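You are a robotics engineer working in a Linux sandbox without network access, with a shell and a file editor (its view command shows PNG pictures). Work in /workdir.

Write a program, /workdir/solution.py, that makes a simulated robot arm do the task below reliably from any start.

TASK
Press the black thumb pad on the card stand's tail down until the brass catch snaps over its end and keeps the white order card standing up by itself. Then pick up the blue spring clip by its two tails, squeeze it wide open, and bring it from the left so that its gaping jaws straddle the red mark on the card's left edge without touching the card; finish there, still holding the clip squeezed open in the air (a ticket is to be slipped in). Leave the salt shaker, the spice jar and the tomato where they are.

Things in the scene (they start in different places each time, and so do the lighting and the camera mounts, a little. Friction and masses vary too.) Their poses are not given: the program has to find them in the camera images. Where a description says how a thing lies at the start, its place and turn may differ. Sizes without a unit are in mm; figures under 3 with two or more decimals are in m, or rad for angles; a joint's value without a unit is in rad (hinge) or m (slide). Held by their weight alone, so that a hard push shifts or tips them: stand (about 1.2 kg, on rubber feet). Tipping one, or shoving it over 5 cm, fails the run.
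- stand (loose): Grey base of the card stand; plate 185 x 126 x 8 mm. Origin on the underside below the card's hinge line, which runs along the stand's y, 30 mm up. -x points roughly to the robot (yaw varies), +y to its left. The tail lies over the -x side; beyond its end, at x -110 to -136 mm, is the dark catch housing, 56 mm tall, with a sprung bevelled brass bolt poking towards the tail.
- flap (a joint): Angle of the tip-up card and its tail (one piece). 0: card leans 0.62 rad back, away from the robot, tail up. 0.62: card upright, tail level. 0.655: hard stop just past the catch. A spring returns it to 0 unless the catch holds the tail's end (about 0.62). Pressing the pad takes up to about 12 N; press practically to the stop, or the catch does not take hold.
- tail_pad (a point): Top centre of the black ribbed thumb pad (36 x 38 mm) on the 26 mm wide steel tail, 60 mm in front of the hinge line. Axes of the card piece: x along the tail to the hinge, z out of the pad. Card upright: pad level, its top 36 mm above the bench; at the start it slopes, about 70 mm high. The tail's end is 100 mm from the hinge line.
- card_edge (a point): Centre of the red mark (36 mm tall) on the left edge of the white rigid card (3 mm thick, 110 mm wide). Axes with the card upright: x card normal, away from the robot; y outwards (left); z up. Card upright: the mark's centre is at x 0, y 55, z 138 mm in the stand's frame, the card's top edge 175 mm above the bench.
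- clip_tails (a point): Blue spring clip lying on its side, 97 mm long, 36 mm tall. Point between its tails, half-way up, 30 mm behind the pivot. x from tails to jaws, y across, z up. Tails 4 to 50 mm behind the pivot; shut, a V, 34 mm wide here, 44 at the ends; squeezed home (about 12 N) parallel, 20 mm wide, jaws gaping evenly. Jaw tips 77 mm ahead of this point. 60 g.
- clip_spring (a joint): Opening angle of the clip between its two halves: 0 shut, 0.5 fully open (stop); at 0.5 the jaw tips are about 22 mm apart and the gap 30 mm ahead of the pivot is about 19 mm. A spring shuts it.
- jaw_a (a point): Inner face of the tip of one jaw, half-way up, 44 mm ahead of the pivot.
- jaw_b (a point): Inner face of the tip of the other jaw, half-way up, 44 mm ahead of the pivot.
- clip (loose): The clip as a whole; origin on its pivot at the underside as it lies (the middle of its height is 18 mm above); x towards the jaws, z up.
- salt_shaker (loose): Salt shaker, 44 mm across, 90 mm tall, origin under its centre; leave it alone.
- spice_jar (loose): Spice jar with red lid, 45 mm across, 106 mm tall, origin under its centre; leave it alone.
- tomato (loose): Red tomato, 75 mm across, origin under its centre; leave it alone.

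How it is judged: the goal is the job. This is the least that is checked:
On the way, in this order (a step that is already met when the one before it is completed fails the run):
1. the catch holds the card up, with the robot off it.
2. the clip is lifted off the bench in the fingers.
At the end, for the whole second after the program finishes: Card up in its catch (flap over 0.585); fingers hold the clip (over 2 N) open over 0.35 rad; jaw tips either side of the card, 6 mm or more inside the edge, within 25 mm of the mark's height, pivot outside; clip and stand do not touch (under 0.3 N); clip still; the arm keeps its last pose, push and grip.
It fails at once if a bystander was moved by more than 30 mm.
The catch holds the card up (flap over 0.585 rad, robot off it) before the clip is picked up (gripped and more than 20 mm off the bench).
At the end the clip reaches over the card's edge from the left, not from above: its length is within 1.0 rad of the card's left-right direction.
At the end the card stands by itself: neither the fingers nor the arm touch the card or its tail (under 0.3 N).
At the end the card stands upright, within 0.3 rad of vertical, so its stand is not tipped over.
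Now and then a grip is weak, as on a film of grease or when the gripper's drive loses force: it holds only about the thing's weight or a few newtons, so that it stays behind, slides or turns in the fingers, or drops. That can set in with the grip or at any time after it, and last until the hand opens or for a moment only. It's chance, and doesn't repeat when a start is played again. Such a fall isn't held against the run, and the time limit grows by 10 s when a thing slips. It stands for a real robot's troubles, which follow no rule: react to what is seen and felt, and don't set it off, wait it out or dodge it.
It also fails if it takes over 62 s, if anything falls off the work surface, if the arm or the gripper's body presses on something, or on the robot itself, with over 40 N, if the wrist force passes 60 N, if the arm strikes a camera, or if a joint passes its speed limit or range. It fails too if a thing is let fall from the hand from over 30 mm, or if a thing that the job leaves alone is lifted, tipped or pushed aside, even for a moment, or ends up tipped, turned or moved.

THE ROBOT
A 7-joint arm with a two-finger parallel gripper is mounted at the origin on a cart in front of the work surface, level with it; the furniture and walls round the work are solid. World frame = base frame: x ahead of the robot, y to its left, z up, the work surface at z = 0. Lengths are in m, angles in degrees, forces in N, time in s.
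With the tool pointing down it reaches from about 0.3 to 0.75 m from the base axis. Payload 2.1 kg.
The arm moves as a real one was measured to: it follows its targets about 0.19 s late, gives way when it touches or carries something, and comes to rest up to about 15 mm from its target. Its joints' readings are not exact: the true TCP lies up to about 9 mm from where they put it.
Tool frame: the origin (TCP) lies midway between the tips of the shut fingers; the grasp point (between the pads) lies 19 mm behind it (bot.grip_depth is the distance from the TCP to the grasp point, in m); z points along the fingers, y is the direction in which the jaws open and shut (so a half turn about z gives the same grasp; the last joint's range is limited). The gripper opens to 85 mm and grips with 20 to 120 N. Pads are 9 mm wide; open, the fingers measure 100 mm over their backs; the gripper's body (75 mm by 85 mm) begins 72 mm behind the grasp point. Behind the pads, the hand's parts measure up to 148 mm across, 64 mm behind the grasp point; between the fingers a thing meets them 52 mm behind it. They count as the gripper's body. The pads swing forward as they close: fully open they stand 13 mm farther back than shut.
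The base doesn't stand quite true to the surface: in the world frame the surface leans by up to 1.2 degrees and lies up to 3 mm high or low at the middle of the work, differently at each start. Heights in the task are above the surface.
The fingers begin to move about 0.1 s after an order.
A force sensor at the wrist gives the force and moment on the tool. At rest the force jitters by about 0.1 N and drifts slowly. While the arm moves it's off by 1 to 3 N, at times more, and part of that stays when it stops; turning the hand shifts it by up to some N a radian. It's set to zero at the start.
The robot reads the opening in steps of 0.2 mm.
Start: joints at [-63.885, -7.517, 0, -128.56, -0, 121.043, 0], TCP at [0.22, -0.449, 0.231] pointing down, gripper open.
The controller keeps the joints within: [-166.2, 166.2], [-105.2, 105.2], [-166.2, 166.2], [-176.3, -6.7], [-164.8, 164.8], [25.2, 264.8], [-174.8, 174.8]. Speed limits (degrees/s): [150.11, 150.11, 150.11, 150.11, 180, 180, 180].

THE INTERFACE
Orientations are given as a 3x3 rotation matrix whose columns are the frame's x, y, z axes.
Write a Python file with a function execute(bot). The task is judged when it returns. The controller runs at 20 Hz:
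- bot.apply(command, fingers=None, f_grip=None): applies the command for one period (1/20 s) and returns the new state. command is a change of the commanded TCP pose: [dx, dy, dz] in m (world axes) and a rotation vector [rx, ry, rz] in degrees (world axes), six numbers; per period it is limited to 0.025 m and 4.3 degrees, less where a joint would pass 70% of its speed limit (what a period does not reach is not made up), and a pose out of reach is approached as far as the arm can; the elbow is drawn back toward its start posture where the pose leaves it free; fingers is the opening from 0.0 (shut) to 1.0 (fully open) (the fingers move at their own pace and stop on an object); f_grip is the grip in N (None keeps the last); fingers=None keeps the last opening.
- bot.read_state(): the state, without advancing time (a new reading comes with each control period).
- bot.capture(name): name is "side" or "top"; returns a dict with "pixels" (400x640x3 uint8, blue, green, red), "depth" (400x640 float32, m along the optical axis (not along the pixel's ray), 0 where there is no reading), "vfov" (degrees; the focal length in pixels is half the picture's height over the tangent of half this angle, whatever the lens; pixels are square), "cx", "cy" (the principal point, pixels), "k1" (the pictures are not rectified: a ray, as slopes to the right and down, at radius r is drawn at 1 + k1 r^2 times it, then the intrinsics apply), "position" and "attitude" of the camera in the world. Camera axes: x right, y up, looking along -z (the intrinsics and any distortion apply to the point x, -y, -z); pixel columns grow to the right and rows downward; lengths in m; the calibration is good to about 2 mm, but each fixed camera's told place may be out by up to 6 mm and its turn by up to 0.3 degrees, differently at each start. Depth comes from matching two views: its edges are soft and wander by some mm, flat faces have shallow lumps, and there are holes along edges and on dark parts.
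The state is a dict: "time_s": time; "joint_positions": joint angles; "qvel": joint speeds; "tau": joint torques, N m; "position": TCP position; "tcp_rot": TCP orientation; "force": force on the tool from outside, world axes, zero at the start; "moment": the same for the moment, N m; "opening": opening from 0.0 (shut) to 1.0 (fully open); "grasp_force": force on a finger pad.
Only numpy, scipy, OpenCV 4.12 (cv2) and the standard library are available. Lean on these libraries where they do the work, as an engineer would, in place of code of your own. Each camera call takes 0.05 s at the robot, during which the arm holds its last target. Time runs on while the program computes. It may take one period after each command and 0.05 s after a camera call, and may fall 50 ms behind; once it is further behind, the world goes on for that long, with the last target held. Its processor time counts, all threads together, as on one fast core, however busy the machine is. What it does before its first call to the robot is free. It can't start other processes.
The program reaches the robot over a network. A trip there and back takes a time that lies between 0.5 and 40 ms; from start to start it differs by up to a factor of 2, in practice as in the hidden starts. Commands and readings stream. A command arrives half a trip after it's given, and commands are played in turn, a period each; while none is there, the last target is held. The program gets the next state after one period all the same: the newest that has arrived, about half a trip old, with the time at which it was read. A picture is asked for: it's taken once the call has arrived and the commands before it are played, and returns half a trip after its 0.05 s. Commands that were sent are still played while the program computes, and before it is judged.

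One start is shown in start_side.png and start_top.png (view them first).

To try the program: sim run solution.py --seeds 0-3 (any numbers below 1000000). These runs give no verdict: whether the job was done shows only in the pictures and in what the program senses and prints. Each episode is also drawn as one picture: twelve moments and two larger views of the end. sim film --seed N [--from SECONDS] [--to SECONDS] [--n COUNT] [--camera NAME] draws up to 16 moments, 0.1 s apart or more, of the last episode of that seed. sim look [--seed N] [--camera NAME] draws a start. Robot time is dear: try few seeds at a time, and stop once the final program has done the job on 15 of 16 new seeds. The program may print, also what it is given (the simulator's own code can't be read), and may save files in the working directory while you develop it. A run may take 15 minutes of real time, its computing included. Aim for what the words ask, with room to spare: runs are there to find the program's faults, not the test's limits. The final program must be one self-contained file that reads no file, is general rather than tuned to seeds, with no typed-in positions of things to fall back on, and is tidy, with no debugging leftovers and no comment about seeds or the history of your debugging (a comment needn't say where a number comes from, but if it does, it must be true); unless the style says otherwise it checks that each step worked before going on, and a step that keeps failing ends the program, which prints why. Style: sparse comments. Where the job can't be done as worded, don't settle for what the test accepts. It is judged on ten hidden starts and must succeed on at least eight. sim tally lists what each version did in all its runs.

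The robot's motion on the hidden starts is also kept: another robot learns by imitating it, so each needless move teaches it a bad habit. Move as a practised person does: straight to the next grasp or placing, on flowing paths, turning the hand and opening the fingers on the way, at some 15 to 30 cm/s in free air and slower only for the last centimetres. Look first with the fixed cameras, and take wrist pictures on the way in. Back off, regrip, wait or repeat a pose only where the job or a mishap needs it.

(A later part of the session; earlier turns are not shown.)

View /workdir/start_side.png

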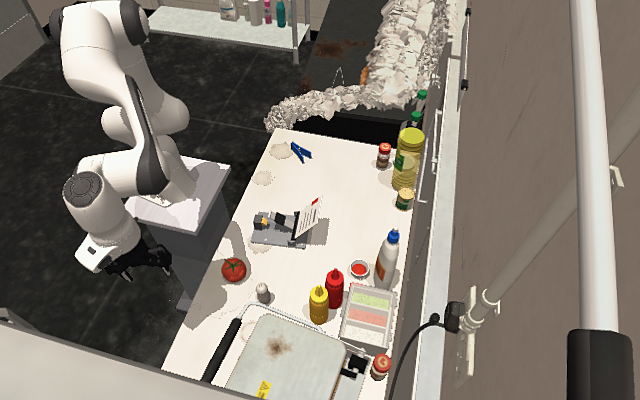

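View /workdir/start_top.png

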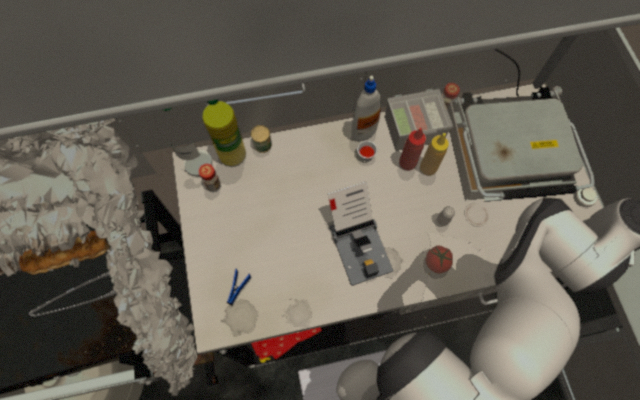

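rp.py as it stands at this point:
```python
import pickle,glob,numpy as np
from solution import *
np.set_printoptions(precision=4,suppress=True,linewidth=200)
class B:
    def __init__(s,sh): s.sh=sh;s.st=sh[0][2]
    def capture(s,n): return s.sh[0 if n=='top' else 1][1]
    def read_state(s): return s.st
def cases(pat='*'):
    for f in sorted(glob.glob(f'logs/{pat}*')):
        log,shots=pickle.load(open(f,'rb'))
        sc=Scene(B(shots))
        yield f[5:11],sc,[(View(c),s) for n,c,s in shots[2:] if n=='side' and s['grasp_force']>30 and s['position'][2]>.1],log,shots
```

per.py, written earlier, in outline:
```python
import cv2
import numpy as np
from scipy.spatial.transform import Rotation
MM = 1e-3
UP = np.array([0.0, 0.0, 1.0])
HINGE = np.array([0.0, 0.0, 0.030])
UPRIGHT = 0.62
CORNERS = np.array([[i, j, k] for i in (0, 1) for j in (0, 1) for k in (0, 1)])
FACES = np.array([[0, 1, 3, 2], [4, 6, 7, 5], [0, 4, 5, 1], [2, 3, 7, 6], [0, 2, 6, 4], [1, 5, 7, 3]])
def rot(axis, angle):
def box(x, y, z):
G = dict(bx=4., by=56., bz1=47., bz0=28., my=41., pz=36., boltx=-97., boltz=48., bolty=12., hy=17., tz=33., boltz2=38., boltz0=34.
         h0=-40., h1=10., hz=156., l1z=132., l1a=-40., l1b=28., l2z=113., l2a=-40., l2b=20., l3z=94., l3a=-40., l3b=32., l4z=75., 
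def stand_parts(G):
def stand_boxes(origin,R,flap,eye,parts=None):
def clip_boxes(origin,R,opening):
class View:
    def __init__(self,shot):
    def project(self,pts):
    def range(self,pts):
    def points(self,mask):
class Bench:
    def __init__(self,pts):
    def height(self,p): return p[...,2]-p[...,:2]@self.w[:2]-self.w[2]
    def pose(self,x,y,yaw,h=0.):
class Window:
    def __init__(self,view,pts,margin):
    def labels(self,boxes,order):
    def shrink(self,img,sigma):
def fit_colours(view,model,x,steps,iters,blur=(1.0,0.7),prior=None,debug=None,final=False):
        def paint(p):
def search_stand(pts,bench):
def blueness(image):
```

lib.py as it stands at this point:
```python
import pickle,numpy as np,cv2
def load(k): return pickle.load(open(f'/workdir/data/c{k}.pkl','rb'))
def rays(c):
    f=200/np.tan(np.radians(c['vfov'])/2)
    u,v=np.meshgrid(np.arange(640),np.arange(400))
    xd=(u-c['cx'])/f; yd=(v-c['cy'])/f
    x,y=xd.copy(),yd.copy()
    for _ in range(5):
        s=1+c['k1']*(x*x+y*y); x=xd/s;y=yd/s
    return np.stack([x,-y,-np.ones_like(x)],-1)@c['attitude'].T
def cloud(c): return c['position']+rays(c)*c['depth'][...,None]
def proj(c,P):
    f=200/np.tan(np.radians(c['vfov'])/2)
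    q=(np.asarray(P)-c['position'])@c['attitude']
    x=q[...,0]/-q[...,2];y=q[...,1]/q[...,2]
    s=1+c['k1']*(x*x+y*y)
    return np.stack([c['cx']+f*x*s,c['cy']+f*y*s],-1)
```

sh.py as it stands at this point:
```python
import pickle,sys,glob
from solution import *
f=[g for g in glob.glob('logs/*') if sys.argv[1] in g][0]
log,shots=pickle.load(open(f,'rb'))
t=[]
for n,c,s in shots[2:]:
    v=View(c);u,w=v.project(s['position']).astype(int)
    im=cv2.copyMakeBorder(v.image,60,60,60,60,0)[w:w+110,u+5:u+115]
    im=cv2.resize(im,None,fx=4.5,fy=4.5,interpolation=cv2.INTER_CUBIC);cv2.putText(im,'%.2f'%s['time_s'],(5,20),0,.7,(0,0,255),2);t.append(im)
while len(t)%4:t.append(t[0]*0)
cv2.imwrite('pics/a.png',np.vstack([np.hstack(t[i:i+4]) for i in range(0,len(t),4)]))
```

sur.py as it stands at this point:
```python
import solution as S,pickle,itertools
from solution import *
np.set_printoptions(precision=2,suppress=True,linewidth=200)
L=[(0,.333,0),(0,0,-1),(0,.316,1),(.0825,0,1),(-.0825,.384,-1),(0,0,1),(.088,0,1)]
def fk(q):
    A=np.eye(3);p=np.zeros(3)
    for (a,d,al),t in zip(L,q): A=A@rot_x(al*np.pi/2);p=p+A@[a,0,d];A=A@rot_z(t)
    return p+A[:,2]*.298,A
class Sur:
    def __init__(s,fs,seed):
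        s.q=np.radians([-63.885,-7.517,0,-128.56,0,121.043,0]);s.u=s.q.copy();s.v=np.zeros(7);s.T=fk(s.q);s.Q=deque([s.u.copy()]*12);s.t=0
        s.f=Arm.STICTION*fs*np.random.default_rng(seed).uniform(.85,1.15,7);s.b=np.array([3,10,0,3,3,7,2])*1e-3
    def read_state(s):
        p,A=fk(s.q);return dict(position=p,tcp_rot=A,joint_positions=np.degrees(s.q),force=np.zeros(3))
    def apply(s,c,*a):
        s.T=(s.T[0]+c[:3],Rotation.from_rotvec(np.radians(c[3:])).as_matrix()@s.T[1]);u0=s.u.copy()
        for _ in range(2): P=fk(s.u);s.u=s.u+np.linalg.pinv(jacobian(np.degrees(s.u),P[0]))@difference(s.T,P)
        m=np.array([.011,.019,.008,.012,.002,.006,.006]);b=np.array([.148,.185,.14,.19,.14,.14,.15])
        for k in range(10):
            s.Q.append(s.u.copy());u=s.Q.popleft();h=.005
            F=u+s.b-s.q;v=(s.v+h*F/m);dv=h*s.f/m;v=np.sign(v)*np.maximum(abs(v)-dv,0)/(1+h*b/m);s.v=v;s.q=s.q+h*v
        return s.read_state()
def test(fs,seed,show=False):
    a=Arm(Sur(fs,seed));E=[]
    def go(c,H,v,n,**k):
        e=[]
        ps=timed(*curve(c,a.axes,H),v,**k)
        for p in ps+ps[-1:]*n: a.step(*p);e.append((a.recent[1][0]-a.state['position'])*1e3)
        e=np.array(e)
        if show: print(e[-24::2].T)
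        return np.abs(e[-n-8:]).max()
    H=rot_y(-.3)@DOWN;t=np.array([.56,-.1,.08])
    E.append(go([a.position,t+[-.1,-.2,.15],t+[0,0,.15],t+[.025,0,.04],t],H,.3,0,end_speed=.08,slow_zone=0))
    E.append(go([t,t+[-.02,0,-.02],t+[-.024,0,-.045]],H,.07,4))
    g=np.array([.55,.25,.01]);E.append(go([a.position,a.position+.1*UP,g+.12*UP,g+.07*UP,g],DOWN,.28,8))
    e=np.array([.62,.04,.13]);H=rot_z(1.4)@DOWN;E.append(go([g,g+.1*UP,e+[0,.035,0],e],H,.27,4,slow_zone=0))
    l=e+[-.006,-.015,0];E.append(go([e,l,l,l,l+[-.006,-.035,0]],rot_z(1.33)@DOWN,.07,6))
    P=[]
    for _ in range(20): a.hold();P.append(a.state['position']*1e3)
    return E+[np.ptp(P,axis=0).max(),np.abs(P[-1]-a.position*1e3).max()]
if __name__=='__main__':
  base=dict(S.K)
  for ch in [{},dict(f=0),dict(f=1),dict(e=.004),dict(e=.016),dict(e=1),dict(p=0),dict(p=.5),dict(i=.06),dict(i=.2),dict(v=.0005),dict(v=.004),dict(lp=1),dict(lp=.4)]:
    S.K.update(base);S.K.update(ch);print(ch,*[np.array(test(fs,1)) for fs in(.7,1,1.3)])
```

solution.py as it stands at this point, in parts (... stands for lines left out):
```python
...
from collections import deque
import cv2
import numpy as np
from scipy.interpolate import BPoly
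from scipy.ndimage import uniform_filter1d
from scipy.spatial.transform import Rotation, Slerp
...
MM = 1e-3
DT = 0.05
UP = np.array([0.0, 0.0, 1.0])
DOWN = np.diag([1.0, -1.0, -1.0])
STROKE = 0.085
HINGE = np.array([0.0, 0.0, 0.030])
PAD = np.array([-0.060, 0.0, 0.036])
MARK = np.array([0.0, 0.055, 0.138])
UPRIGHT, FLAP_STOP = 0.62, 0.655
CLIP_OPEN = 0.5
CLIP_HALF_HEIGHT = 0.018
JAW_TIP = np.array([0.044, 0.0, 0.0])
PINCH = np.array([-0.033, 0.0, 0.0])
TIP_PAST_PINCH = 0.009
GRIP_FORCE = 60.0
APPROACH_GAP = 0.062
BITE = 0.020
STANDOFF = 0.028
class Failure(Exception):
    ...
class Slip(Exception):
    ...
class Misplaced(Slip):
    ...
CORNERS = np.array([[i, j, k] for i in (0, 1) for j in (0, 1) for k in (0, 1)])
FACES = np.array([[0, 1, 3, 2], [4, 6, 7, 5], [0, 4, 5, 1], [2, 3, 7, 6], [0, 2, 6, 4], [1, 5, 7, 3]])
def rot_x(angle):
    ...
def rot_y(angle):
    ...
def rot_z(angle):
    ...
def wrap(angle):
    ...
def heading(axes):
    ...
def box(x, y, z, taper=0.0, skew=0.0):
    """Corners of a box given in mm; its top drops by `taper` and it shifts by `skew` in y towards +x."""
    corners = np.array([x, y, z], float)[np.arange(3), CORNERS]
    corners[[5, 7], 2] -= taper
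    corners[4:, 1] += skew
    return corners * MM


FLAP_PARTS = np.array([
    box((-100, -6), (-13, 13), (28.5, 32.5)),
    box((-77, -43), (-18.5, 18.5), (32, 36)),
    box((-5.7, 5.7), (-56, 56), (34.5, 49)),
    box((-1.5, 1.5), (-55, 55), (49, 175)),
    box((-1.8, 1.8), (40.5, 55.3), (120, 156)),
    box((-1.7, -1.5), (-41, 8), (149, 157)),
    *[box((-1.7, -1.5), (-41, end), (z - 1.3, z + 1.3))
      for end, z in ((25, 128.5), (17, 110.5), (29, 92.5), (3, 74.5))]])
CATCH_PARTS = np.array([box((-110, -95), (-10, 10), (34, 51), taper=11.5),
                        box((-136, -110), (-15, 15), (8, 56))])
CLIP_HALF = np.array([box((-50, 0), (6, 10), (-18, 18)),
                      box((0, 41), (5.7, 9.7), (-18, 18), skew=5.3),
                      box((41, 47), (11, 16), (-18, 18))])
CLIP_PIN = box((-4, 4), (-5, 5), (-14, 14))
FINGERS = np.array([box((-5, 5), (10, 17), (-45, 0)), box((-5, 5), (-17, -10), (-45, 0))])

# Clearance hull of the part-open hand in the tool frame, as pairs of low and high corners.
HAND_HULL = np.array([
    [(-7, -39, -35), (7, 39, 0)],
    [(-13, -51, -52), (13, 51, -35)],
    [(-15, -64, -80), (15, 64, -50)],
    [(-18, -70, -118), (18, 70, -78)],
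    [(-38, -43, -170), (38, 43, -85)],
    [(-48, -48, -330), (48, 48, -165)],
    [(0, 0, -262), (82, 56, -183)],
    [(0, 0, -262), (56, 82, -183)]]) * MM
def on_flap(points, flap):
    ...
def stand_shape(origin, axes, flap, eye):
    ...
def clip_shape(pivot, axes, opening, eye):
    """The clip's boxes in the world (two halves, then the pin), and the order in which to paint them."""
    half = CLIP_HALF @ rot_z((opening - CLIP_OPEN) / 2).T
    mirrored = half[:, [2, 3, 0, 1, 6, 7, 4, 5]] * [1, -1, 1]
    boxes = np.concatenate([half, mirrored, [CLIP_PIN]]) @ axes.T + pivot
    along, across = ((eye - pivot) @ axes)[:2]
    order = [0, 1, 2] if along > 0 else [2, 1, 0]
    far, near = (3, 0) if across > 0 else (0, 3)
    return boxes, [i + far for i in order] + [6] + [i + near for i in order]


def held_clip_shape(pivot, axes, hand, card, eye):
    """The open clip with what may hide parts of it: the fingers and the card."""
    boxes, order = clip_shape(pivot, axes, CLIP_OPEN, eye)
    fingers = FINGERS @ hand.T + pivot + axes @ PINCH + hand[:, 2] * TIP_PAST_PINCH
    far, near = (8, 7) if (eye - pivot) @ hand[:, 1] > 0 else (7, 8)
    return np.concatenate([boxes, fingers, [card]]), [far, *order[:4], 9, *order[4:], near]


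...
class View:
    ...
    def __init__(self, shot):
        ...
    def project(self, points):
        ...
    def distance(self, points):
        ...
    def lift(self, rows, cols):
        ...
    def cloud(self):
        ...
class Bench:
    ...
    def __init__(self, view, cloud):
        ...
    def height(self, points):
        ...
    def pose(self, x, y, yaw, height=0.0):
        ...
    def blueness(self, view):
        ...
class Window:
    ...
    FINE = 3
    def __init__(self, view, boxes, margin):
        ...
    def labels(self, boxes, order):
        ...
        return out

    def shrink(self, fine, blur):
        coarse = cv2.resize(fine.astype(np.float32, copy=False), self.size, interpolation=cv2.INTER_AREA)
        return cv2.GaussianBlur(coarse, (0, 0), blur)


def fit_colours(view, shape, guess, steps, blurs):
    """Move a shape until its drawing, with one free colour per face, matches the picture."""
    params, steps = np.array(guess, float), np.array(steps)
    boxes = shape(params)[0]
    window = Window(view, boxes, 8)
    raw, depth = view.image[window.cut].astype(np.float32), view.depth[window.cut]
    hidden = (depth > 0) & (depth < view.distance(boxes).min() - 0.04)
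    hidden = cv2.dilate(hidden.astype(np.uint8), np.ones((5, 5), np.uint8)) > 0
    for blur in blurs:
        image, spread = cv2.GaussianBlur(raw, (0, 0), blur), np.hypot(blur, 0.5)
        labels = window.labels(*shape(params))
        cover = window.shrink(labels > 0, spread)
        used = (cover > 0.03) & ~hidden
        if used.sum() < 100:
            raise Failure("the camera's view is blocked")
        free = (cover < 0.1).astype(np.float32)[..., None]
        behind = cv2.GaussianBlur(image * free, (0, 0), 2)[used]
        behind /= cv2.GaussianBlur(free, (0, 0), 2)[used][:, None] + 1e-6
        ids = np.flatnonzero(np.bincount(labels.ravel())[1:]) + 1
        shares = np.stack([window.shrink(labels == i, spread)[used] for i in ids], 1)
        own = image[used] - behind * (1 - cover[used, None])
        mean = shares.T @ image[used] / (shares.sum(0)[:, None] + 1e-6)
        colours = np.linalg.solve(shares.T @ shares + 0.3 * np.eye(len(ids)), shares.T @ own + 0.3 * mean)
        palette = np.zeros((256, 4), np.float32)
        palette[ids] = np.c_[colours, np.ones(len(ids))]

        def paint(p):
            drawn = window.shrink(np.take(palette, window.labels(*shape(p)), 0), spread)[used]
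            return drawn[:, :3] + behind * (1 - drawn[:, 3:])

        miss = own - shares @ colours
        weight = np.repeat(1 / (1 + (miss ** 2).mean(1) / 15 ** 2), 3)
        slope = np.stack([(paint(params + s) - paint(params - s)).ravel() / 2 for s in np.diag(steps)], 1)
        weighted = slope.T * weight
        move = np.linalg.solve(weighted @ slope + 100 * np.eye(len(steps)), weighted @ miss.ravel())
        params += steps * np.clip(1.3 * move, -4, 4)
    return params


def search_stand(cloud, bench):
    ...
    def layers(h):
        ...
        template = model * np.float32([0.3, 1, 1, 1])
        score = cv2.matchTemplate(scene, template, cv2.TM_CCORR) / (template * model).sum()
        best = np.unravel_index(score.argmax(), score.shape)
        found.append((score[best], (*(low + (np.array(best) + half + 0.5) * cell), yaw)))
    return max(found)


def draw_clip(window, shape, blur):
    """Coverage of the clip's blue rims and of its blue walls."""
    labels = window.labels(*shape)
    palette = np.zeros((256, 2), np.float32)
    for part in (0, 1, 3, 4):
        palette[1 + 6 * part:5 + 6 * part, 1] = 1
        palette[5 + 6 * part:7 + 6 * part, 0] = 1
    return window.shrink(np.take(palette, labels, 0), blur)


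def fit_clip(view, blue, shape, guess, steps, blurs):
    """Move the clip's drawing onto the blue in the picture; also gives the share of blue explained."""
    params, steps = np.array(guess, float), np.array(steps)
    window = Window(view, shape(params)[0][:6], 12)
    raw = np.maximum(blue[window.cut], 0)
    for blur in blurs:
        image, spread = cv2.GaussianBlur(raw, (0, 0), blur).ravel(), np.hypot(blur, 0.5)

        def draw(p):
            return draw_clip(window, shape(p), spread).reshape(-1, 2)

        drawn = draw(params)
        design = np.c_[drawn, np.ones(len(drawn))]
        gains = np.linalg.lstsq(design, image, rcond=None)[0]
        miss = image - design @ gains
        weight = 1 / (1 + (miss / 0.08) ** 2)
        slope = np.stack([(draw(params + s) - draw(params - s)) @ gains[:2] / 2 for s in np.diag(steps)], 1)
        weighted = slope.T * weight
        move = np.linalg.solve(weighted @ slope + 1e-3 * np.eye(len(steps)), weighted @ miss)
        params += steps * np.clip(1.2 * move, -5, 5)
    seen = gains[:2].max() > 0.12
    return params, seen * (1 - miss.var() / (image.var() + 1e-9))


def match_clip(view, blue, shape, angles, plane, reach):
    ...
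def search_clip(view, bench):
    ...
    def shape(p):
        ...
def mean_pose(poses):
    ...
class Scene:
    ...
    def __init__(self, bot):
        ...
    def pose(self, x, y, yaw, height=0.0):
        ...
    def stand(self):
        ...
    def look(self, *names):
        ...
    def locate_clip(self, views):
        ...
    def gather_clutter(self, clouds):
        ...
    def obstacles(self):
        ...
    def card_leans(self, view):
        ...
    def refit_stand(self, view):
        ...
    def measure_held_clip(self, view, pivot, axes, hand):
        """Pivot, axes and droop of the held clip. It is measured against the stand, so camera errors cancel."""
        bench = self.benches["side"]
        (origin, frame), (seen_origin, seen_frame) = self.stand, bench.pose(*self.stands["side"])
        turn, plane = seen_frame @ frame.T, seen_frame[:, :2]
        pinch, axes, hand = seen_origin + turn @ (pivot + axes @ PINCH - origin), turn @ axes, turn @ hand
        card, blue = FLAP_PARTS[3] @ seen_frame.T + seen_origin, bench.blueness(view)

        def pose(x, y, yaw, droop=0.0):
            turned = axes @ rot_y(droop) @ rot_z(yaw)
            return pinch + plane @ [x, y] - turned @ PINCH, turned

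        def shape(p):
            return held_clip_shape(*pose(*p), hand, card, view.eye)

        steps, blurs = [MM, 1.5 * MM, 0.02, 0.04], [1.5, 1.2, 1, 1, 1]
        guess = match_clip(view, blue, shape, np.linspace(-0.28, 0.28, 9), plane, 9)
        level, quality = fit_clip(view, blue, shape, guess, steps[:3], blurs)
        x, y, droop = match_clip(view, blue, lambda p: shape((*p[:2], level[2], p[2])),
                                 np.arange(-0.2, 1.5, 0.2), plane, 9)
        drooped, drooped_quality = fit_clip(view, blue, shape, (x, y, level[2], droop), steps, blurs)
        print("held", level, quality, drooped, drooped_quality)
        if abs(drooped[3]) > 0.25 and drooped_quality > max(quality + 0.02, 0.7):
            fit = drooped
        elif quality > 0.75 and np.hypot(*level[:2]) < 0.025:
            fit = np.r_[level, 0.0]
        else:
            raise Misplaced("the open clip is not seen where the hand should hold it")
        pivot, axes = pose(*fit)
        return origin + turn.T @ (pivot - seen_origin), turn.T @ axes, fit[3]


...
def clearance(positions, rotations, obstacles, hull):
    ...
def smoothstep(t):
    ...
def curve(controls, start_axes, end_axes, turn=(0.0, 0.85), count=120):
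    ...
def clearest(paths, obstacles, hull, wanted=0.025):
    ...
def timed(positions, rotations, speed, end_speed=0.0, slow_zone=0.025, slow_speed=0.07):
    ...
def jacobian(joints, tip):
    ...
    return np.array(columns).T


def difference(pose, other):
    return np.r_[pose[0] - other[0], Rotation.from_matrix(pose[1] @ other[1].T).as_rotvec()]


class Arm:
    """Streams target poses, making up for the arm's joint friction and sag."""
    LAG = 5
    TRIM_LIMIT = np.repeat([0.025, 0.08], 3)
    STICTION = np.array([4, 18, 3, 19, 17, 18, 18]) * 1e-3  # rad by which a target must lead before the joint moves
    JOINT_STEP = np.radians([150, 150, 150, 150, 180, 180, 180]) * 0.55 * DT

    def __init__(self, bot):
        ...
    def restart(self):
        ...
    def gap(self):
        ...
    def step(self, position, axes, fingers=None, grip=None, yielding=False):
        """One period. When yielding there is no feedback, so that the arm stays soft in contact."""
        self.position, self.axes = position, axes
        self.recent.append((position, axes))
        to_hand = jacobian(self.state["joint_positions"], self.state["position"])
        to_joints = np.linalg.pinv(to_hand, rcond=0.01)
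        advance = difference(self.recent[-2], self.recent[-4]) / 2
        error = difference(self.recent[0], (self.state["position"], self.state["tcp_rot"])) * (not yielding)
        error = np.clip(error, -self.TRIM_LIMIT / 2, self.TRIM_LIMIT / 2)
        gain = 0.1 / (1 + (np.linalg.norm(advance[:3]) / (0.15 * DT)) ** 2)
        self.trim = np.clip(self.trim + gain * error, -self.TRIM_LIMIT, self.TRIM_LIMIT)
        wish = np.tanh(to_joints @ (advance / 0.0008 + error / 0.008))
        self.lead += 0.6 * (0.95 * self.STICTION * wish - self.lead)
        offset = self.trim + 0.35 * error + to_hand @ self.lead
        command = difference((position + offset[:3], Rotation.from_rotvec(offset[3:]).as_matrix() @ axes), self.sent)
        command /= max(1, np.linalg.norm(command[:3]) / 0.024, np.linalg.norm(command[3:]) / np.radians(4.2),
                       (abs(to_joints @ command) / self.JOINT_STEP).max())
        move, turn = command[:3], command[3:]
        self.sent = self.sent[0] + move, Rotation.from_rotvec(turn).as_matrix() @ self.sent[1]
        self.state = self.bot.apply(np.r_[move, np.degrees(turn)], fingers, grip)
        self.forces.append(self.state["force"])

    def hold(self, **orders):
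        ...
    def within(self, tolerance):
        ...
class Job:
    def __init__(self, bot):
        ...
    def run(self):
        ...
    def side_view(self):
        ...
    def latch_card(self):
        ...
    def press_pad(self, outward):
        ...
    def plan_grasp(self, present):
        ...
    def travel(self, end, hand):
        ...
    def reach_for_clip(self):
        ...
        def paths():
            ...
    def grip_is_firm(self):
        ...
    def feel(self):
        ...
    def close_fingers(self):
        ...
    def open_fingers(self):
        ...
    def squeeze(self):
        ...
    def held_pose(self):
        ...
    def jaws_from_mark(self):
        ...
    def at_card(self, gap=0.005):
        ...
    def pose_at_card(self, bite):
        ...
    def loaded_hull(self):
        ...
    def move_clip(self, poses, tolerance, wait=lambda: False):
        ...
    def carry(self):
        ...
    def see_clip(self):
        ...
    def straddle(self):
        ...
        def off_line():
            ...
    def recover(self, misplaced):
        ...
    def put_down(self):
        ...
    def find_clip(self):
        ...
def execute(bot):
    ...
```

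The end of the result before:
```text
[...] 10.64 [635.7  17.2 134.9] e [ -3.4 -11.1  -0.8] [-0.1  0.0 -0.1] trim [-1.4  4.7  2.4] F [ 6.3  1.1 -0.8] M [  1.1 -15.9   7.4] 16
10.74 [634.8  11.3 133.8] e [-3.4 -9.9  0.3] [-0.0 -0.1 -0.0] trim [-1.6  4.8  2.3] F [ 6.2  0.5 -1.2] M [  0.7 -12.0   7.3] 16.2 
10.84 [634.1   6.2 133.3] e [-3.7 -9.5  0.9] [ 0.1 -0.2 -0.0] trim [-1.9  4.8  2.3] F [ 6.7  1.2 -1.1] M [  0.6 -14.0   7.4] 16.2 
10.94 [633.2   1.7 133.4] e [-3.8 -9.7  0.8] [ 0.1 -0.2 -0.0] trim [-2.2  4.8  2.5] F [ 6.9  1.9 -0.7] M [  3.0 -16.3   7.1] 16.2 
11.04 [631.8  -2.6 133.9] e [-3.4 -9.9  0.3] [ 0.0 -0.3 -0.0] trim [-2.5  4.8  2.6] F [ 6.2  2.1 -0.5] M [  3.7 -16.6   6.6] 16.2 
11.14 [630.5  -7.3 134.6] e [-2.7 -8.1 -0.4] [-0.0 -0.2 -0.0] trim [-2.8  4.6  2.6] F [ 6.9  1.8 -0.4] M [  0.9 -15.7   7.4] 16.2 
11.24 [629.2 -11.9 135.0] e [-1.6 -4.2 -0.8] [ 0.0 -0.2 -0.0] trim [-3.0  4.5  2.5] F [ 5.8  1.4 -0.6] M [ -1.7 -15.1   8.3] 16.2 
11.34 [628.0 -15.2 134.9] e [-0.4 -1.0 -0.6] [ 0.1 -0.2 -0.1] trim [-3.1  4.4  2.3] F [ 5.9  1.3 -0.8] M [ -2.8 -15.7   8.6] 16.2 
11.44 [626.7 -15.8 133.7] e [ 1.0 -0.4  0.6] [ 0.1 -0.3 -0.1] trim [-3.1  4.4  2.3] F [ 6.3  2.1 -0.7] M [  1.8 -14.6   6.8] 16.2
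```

```bash
cd /workdir; cat > t5.py <<'E'
from rp import *; import time,solution as S
T=[]
for key,sc,held,log,shots in cases():
    b=sc.benches['side'];sc.refit_stand(View(shots[2][1]))
    for v,s in held[:4]:
        sc.refit_stand(v);hand=s['tcp_rot']
        pin=s['position']-hand[:,2]*.009; pin[2]=sc.pose(pin[0],pin[1],0,.138)[0][2];A=hand@DOWN.T@rot_z(np.pi)
        try: p,A2,_=sc.measure_held_clip(v,pin-A@PINCH,A,hand)
        except Slip as e: print(e);continue
        print('=',key,(hand.T@(p+A2@JAW_TIP-s['position']))*1e3,heading(A.T@A2))
        (o,F),(so,sF)=sc.stand,b.pose(*sc.stands['side']);tr=sF@F.T
        bx=clip_shape(so+tr@(p-o),tr@A2,.5,v.eye)[0]
        lo=v.project(bx[6].mean(0)).astype(int)-[13,22];im=cv2.resize(v.image[lo[1]:lo[1]+46,lo[0]:lo[0]+26],None,fx=10,fy=10,interpolation=0)
        for x in [*bx[:6],FLAP_PARTS[3]@sF.T+so]:
            uv=((v.project(x)-lo+.5)*10).astype(np.int32);cv2.polylines(im,[uv[[1,3,7,5]]],True,(0,255,0),1)
        for x in bx[[2,5]]:
            uv=((v.project(x)-lo+.5)*10).astype(np.int32);cv2.polylines(im,[uv[[4,5,7,6]]],True,(0,255,255),1)
        cv2.putText(im,key,(5,20),0,.6,(0,0,255),2);T.append(im)
while len(T)%7:T.append(T[0]*0)
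cv2.imwrite('pics/a.png',np.vstack([np.hstack(T[i:i+7]) for i in range(0,len(T),7)][:4]))
E
python3 t5.py | grep =
```

View /workdir/pics/a.png

```text
= 0.0638 [-82.2965 -11.1378   2.3829] -0.10732543135676641
= 0.0638 [-79.6511 -10.5907   0.6973] -0.07565367369192681
= 0.0638 [-82.1605 -11.7583   0.7091] -0.12218279776158916
= 0.0638 [-78.7637 -10.6947   1.264 ] -0.06482411827400024
= 0.0658 [-72.9925  -4.5846  -1.9457] 0.023989863948144473
= 0.0658 [-73.7832  -3.9377  -2.1943] 0.03327019527583738
= 0.0703 [-64.2076   6.0019 -16.4045] 0.13771100551736784
= 0.0703 [-65.7641   6.8446 -16.1457] 0.14490190603957673
= 0.0894 [-66.6646   3.6281   1.7712] 0.1302039564858152
= 0.0894 [-69.2357   3.8545   1.5617] 0.10739943550882436
= 0.1063 [-74.0336  -5.5453  -3.2332] 0.017561471015589393
= 0.1063 [-73.5959  -6.4151  -3.366 ] 0.011989183347823769
= 0.1105 [-59.4721   3.7461  -3.5766] 0.10767946665153028
= 0.1105 [-64.2531   2.5295  -2.8085] 0.09826311525355949
```

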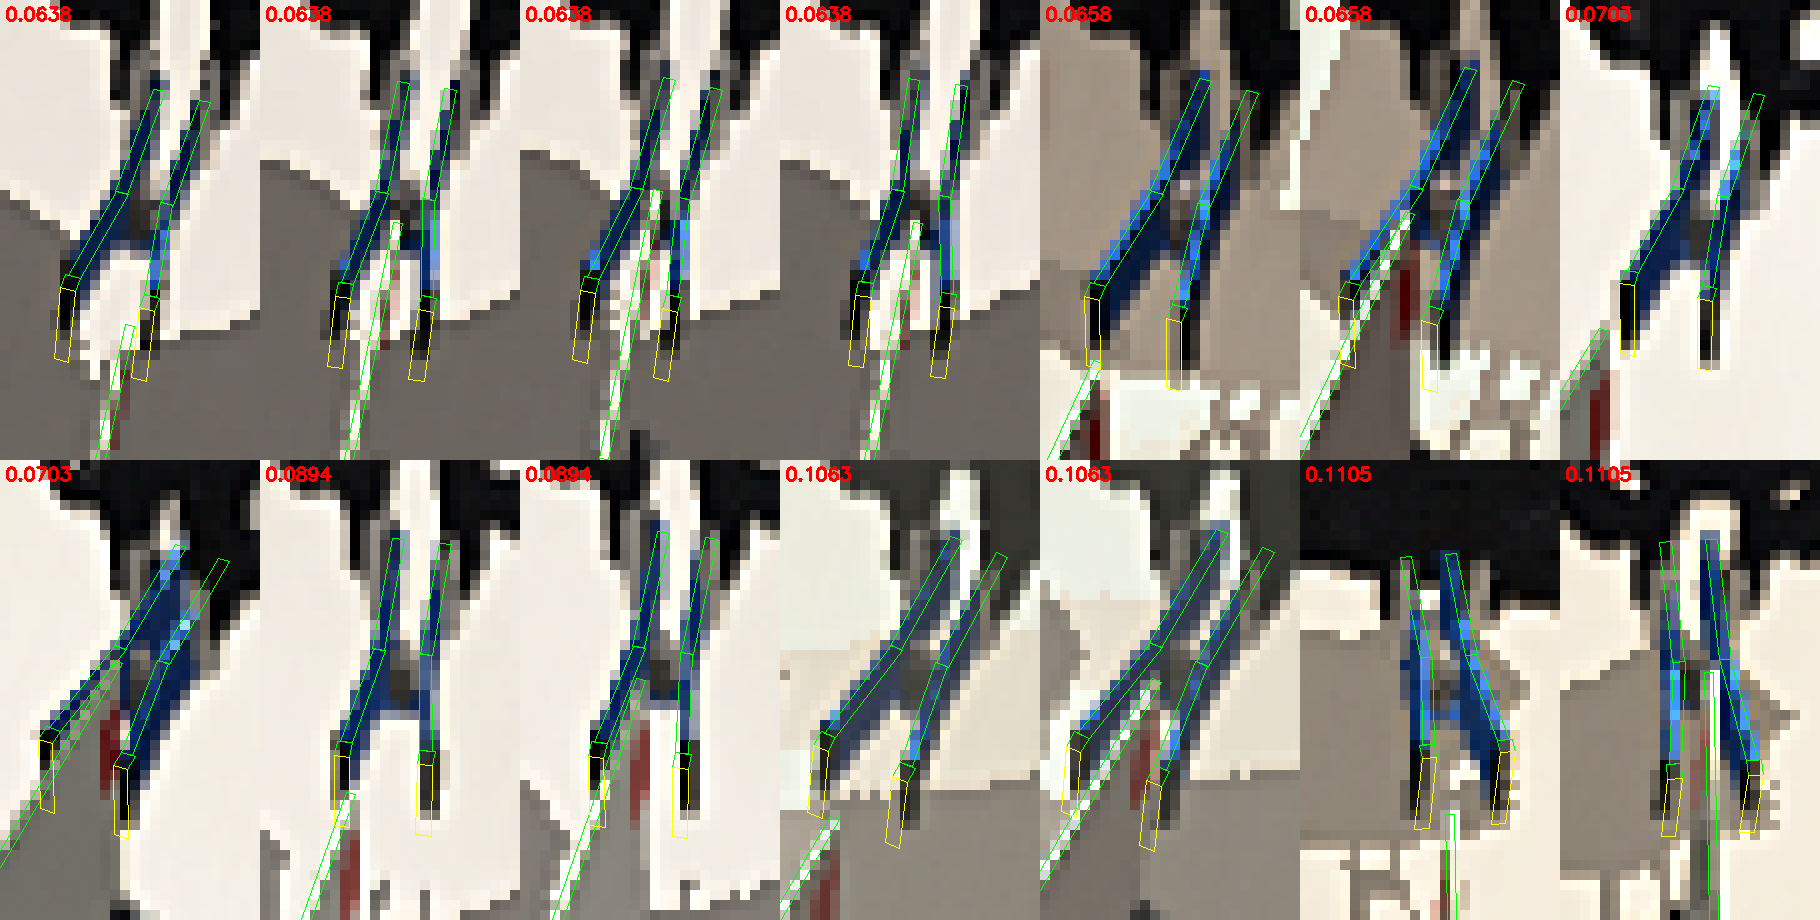

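```bash
cd /workdir; python3 - <<'E'
s=open('solution.py').read()
def rep(a,b):
    global s
    assert s.count(a)==1,a
    s=s.replace(a,b)
def between(a,b,new):
    global s
    i=s.index(a); j=s.index(b,i) if b else len(s)
    s=s[:i]+new+s[j:]
rep('''def fit_colours(view, shape, guess, steps, blurs):
    """Move a shape until its drawing, with one free colour per face, matches the picture."""''','''def fit_colours(view, shape, guess, steps, blurs, paints=np.arange(256)):
    """Move a shape until its drawing matches the picture. Faces with the same paint share one free colour."""''')
rep('''        labels = window.labels(*shape(params))
        cover''','''        labels = paints[window.labels(*shape(params))]
        cover''')
rep('''        palette[ids] = np.c_[colours, np.ones(len(ids))]
''','''        palette[ids] = np.c_[colours, np.ones(len(ids))]
        palette = palette[paints]
''')
rep("CLIP_PIN = box((-4, 4), (-5, 5), (-14, 14))\n","CLIP_HINGE = np.array([box((-5, 5), (-6, 6), (-18, -11)), box((-4, 4), (-5, 5), (-11, 14))])\n")
rep("[CLIP_PIN]])","CLIP_HINGE])")
rep("(two halves, then the pin)","(two halves, then the hinge)")
rep("+ [6] + [i + near","+ [6, 7] + [i + near")
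rep("far, near = (8, 7) if (eye - pivot) @ hand[:, 1] > 0 else (7, 8)","far, near = (9, 8) if (eye - pivot) @ hand[:, 1] > 0 else (8, 9)")
rep("[far, *order[:4], 9, *order[4:], near]","[far, *order[:5], 10, *order[5:], near]")
between("def draw_clip","def fit_clip",'''def draw_clip(window, shape, blur):
    """Coverage of the clip's blue rims and of its blue walls."""
    palette = np.float32(CLIP_PAINTS[:, None] == [RIM, WALL])
    return window.shrink(np.take(palette, window.labels(*shape), 0), blur)


''')
rep("\n# Clearance hull",'''
# Paint of each face label in the clip's drawing: blue rim and wall, black tip, spring, finger, card.
RIM, WALL, TIP, SPRING, FINGER, CARD = range(1, 7)
HALF_PAINTS = ([WALL] * 4 + [RIM] * 2) * 2 + [TIP] * 6
CLIP_PAINTS = np.array([0] + HALF_PAINTS * 2 + [WALL] * 6 + [SPRING] * 6 + [FINGER] * 12 + list(range(CARD, CARD + 6)))

# Clearance hull''')
rep("            fit = np.r_[level, 0.0]\n","            fit = np.r_[fit_colours(view, shape, level, steps[:3], [1, 1, 0.8, 0.7, 0.7], CLIP_PAINTS), 0.0]\n")
open('solution.py','w').write(s)
E
python3 t5.py | grep -v refit
```

View /workdir/pics/a.png

```text
held [-0.0029 -0.006  -0.1035] 0.9005623580986474 [-0.0034 -0.0065 -0.0871 -0.0093] 0.9030046764798876
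= 0.0638 [-74.8086 -11.1338   2.3895] -0.1044442749814369
held [-0.0051  0.0004 -0.0559] 0.8278862867957828 [-0.0043 -0.016  -0.062  -0.1647] 0.8643723691824103
= 0.0638 [-76.3405 -10.949    0.6894] -0.09696908999481128
held [-0.0017 -0.0076 -0.1308] 0.8280347579645229 [-0.003  -0.0163 -0.0932 -0.1313] 0.8633576093967417
= 0.0638 [-77.3197 -10.734    0.726 ] -0.09688353002069174
held [-0.0047 -0.0028 -0.0764] 0.8137014748790641 [-0.0046 -0.0128 -0.0707 -0.1268] 0.8509750164818034
= 0.0638 [-76.5697 -11.6126   1.2598] -0.09723911192947678
held [-0.0068  0.0037  0.0381] 0.9314854579224835 [-0.0064 -0.0007  0.0495 -0.0905] 0.9383200360963293
= 0.0658 [-65.3044  -5.2503  -1.9547] 0.04023249754858999
held [-0.0065  0.0041  0.0353] 0.9199551161280716 [-0.006  -0.0001  0.0502 -0.0987] 0.9367486019246599
= 0.0658 [-64.0858  -5.1265  -2.2113] 0.0557175307326302
held [-0.0046  0.0117  0.141 ] 0.9173743590431441 [-0.0056  0.0139  0.1387  0.0514] 0.9248085817040028
= 0.0703 [-60.2729   4.2896 -16.4121] 0.13686451579884915
held [-0.0026  0.0101  0.1467] 0.9302260239161637 [-0.0027  0.0103  0.1424  0.0085] 0.9266777967632307
= 0.0703 [-62.425    4.8977 -16.1437] 0.1543548678642184
held [-0.0068  0.0115  0.13  ] 0.8855433785673605 [-0.0066  0.0109  0.1289 -0.0346] 0.8880919975827276
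= 0.0894 [-59.8723   2.4613   1.7848] 0.1293040602008326
held [-0.0046  0.0078  0.1127] 0.9309420180487392 [-0.004   0.0051  0.1123 -0.0313] 0.9361836514497324
= 0.0894 [-63.9895   3.9395   1.5628] 0.12369639374496866
held [-0.0074  0.0031  0.0339] 0.9354814307092881 [-0.007   0.0035  0.0223  0.0124] 0.9357278172785592
= 0.1063 [-66.3826  -5.8569  -3.2329] 0.04188316567506439
held [-0.0079  0.0034  0.0284] 0.9131177306212311 [-0.0078  0.0036  0.0275  0.0118] 0.9154743491307373
= 0.1063 [-65.4272  -6.6779  -3.3678] 0.058803626511787534
held [-0.005   0.0175  0.1066] 0.9110504540165563 [-0.0053  0.0143  0.1051 -0.0604] 0.9103288636741623
= 0.1105 [-59.1014   2.0918  -3.5774] 0.09198357710202147
held [-0.005   0.0134  0.0882] 0.8768502107108832 [-0.0051  0.0098  0.0946 -0.048 ] 0.8744471987474531
= 0.1105 [-59.6125   1.3029  -2.1482] 0.08184636676303345
```

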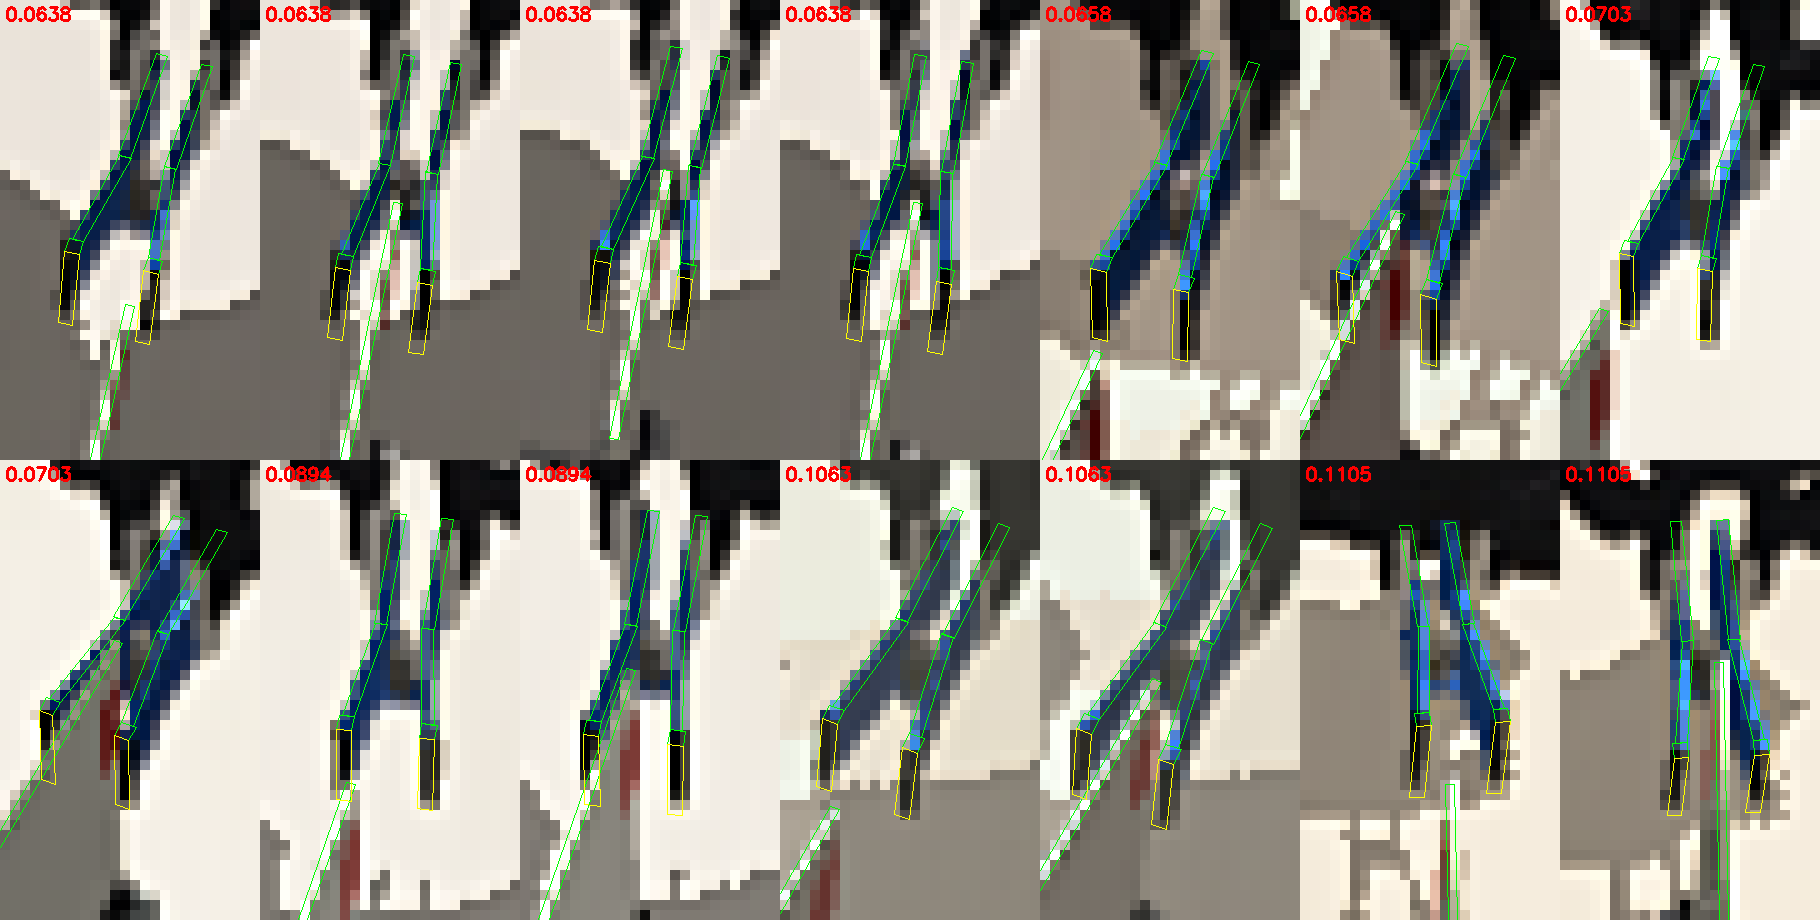

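```bash
cd /workdir; cat > cc2.py <<'E'
from rp import *; import per, solution as S; from lib import load; import io,contextlib
View.range=View.distance
ol=per.Window.labels; per.Window.labels=lambda s,b,o:CLIP_PAINTS[ol(s,b,o)].astype(np.uint8)
G=dict(bx=41.,bz=17.,bi=11.,bo=16.,lz=-11.,lx=5.,px=4.,pz=14.,jo=15.,ji=11.)
def setG(G):
    g=type('g',(),G)
    jaw=box((0,g.bx),(5.7,9.7),(-18,18));jaw[[4,5],1]=g.ji*MM;jaw[[6,7],1]=g.jo*MM
    S.CLIP_HALF=np.array([box((-50,0),(6,10),(-18,18)),jaw,box((g.bx,47),(g.bi,g.bo),(-g.bz,g.bz))]);S.CLIP_HINGE=np.array([box((-g.lx,g.lx),(-6,6),(-18,g.lz)),box((-g.px,g.px),(-5,5),(g.lz,g.pz))])
items=[]
class B2:
    def __init__(s,k): s.d=load(k)
    def capture(s,n): return s.d[n]
    def read_state(s): return s.d['s']
for k in range(12):
    sc=Scene(B2(k));v=View(sc.bot.d['side']);b=sc.benches['side'];x,q=search_clip(v,b)
    if x[1]<.31: items.append([v,(lambda p,v=v,b=b:clip_shape(*b.pose(*p,.018),0,v.eye)),x,False])
oc=S.fit_colours
def spy(v,shape,g,st,bl,paints=np.arange(256)):
    r=oc(v,shape,g,st,bl,paints)
    if len(paints)<200: items.append([v,shape,r,True])
    return r
S.fit_colours=spy
with contextlib.redirect_stdout(io.StringIO()):
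  for key,sc,held,log,shots in cases():
    for v,s in held[:2]:
        sc.refit_stand(v);hand=s['tcp_rot']
        pin=s['position']-hand[:,2]*.009; pin[2]=sc.pose(pin[0],pin[1],0,.138)[0][2];A=hand@DOWN.T@rot_z(np.pi)
        sc.measure_held_clip(v,pin-A@PINCH,A,hand)
keys=list(G);x0=np.array([I[2] for I in items if I[3]])
for it in range(10):
    HH=np.eye(len(keys))*2e3;gg=np.zeros(len(keys));rs=[]
    for I in items:
        v,shape,x,h=I;setG(G)
        I[2],r=per.fit_colours(v,shape,x,[MM,MM,.02],[.7,.7]);rs.append(r)
        def sh(p): setG({**G,**dict(zip(keys,p[3:]))});return shape(p[:3])
        H,g=per.fit_colours(v,sh,[*I[2],*[G[q] for q in keys]],[MM,MM,.02]+[1]*len(keys),[.7],final=True)
        K=H[3:,:3]@np.linalg.inv(H[:3,:3]);HH+=(H[3:,3:]-K@H[:3,3:]);gg+=(g[3:]-K@g[:3])
    for q,e in zip(keys,np.clip(1.5*np.linalg.solve(HH,gg),-1.5,1.5)):G[q]=round(float(G[q]+e),1)
    print(np.mean(rs).round(2),G,(np.array([I[2] for I in items if I[3]])-x0).mean(0))
E
OMP_NUM_THREADS=1 OPENBLAS_NUM_THREADS=1 python3 cc2.py
python3 - <<'E'
s=open('/workdir/solution.py').read()
i=s.index("        gain = 0.1 /");j=s.index("        command = difference")
s2=s[:i]+'''        calm = 1 / (1 + (np.linalg.norm(advance[:3]) / (0.15 * DT)) ** 2)
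        self.trim = np.clip(self.trim + K["i"] * calm * error, -self.TRIM_LIMIT, self.TRIM_LIMIT)
        moving = np.tanh(to_joints @ advance / K["v"])
        wish = K["f"] * moving + K["k"] * (1 - abs(moving)) * np.tanh(to_joints @ error / K["e"])
        self.lead += K["lp"] * (self.STICTION * wish - self.lead)
        offset = self.trim + K["p"] * calm * error + to_hand @ self.lead
'''+s[j:]
s2=s2.replace("class Arm:","K = dict(i=0.1, p=0.2, e=0.008, v=0.0008, f=0.85, k=0.6, lp=0.6)\nclass Arm:")
open('/workdir/solution.py','w').write(s2)
E
sed -i 's/b=np.array(\[.148,.185,.14,.19,.14,.14,.15\])/b=np.array([.148,.185,.14,.19,.14,.14,.15])*.7/; s/deque(\[s.u.copy()\]\*12)/deque([s.u.copy()]*20)/; s/for ch in .*/for ch in [{},dict(f=.7),dict(f=1),dict(k=0),dict(k=.9),dict(e=.004),dict(e=.016),dict(p=0),dict(p=.4),dict(i=.05),dict(i=.16),dict(v=.0004),dict(v=.002)]:/' sur.py; OMP_NUM_THREADS=1 OPENBLAS_NUM_THREADS=1 python3 sur.py
```

```text
24.72 {'bx': 42.1, 'bz': 16.8, 'bi': 11.9, 'bo': 15.6, 'lz': -11.6, 'lx': 4.1, 'px': 2.8, 'pz': 13.9, 'jo': 14.4, 'ji': 12.5} [ 0.0001  0.0005 -0.0261]
23.64 {'bx': 42.4, 'bz': 16.5, 'bi': 12.4, 'bo': 15.8, 'lz': -12.4, 'lx': 4.1, 'px': 2.0, 'pz': 13.3, 'jo': 14.3, 'ji': 13.4} [-0.0001  0.0006 -0.0503]
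21.89 {'bx': 42.6, 'bz': 16.2, 'bi': 12.5, 'bo': 16.0, 'lz': -12.4, 'lx': 3.6, 'px': 1.3, 'pz': 12.7, 'jo': 14.4, 'ji': 13.9} [-0.0004  0.0012 -0.0579]
21.41 {'bx': 43.0, 'bz': 16.0, 'bi': 12.5, 'bo': 16.2, 'lz': -12.2, 'lx': 3.5, 'px': 0.7, 'pz': 12.2, 'jo': 14.3, 'ji': 14.1} [-0.0006  0.0016 -0.0548]
21.29 {'bx': 43.2, 'bz': 16.0, 'bi': 12.5, 'bo': 16.3, 'lz': -12.0, 'lx': 3.3, 'px': 0.5, 'pz': 11.6, 'jo': 14.2, 'ji': 14.3} [-0.0008  0.0018 -0.0532]
21.8 {'bx': 43.4, 'bz': 16.2, 'bi': 12.5, 'bo': 16.3, 'lz': -11.2, 'lx': 4.2, 'px': 0.3, 'pz': 11.3, 'jo': 14.6, 'ji': 13.9} [-0.0008  0.0019 -0.0524]
21.27 {'bx': 43.5, 'bz': 16.2, 'bi': 12.5, 'bo': 16.3, 'lz': -11.0, 'lx': 3.5, 'px': 0.8, 'pz': 11.0, 'jo': 14.4, 'ji': 14.1} [-0.0009  0.0021 -0.0524]
21.27 {'bx': 43.6, 'bz': 16.3, 'bi': 12.5, 'bo': 16.3, 'lz': -11.0, 'lx': 3.4, 'px': 0.7, 'pz': 10.7, 'jo': 14.2, 'ji': 14.2} [-0.0009  0.002  -0.0522]
21.8 {'bx': 43.6, 'bz': 16.5, 'bi': 12.4, 'bo': 16.3, 'lz': -10.3, 'lx': 4.2, 'px': 0.3, 'pz': 10.7, 'jo': 14.6, 'ji': 13.9} [-0.0009  0.0021 -0.0515]
21.26 {'bx': 43.5, 'bz': 16.3, 'bi': 12.5, 'bo': 16.3, 'lz': -10.3, 'lx': 3.6, 'px': 0.1, 'pz': 10.3, 'jo': 14.3, 'ji': 14.1} [-0.0009  0.0022 -0.0519]
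{} [5.99 9.5  5.35 2.31 1.27 1.35 0.35] [8.71 9.39 6.53 7.09 6.98 0.87 1.26] [7.97 9.53 7.86 6.83 4.95 1.03 2.58]
{'f': 0.7} [5.81 9.41 5.91 3.19 2.32 1.13 0.4 ] [9.1  9.35 7.04 7.81 7.35 0.6  1.81] [6.99 9.56 9.97 5.59 3.53 0.92 2.45]
{'f': 1} [6.52 9.72 4.75 2.86 1.43 1.53 0.9 ] [7.93 9.6  6.02 5.6  5.83 1.24 0.63] [8.89 9.44 7.32 8.1  7.61 0.7  2.07]
{'k': 0} [7.   9.43 5.49 2.43 2.19 1.37 0.51] [9.86 9.34 6.77 8.21 9.7  0.65 1.4 ] [7.97 9.52 8.36 6.94 3.42 2.06 2.66]
{'k': 0.9} [5.57 9.47 5.27 2.32 1.29 1.27 0.23] [8.03 9.43 6.41 6.36 4.96 0.89 1.46] [7.97 9.54 7.58 6.82 5.51 0.69 2.44]
{'e': 0.004} [5.82 9.53 5.38 2.32 1.34 1.26 0.24] [8.3  9.43 6.48 6.51 5.68 0.92 1.43] [7.97 9.53 7.75 6.87 5.22 0.91 2.32]
{'e': 0.016} [6.31 9.47 5.37 2.34 1.6  1.41 0.47] [9.21 9.37 6.61 7.72 8.47 0.65 1.21] [7.97 9.53 8.03 6.83 4.51 1.27 2.61]
{'p': 0} [5.99 9.7  5.66 2.25 1.52 1.54 0.61] [8.78 9.75 7.33 7.86 8.34 0.58 0.98] [7.61 9.77 9.04 6.9  3.86 1.42 2.29]
{'p': 0.4} [5.98 9.3  5.21 2.47 1.56 1.45 0.38] [8.61 9.18 6.1  6.47 5.78 1.26 1.33] [8.28 9.27 6.94 7.17 6.29 1.07 2.41]
{'i': 0.05} [5.61 5.59 5.36 3.62 1.11 1.09 0.47] [7.26 7.21 6.84 6.85 3.58 0.31 1.41] [5.42 8.75 9.42 5.58 4.22 1.55 1.57]
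{'i': 0.16} [ 6.51 13.17  5.7   2.53  2.69  1.21  0.63] [10.92 11.55  6.19  5.87  8.14  1.56  1.83] [10.73 11.02  7.04  7.75 11.27  1.68  1.74]
{'v': 0.0004} [6.01 9.55 5.09 2.21 1.75 1.65 0.97] [8.54 9.43 6.28 5.56 5.96 1.16 0.59] [8.03 9.48 7.59 6.65 4.53 0.85 2.13]
{'v': 0.002} [5.69 9.09 6.42 4.77 2.62 0.76 0.69] [8.42 9.65 7.35 8.94 6.46 0.98 1.27] [7.85 9.74 8.61 7.12 4.32 1.06 1.17]
```

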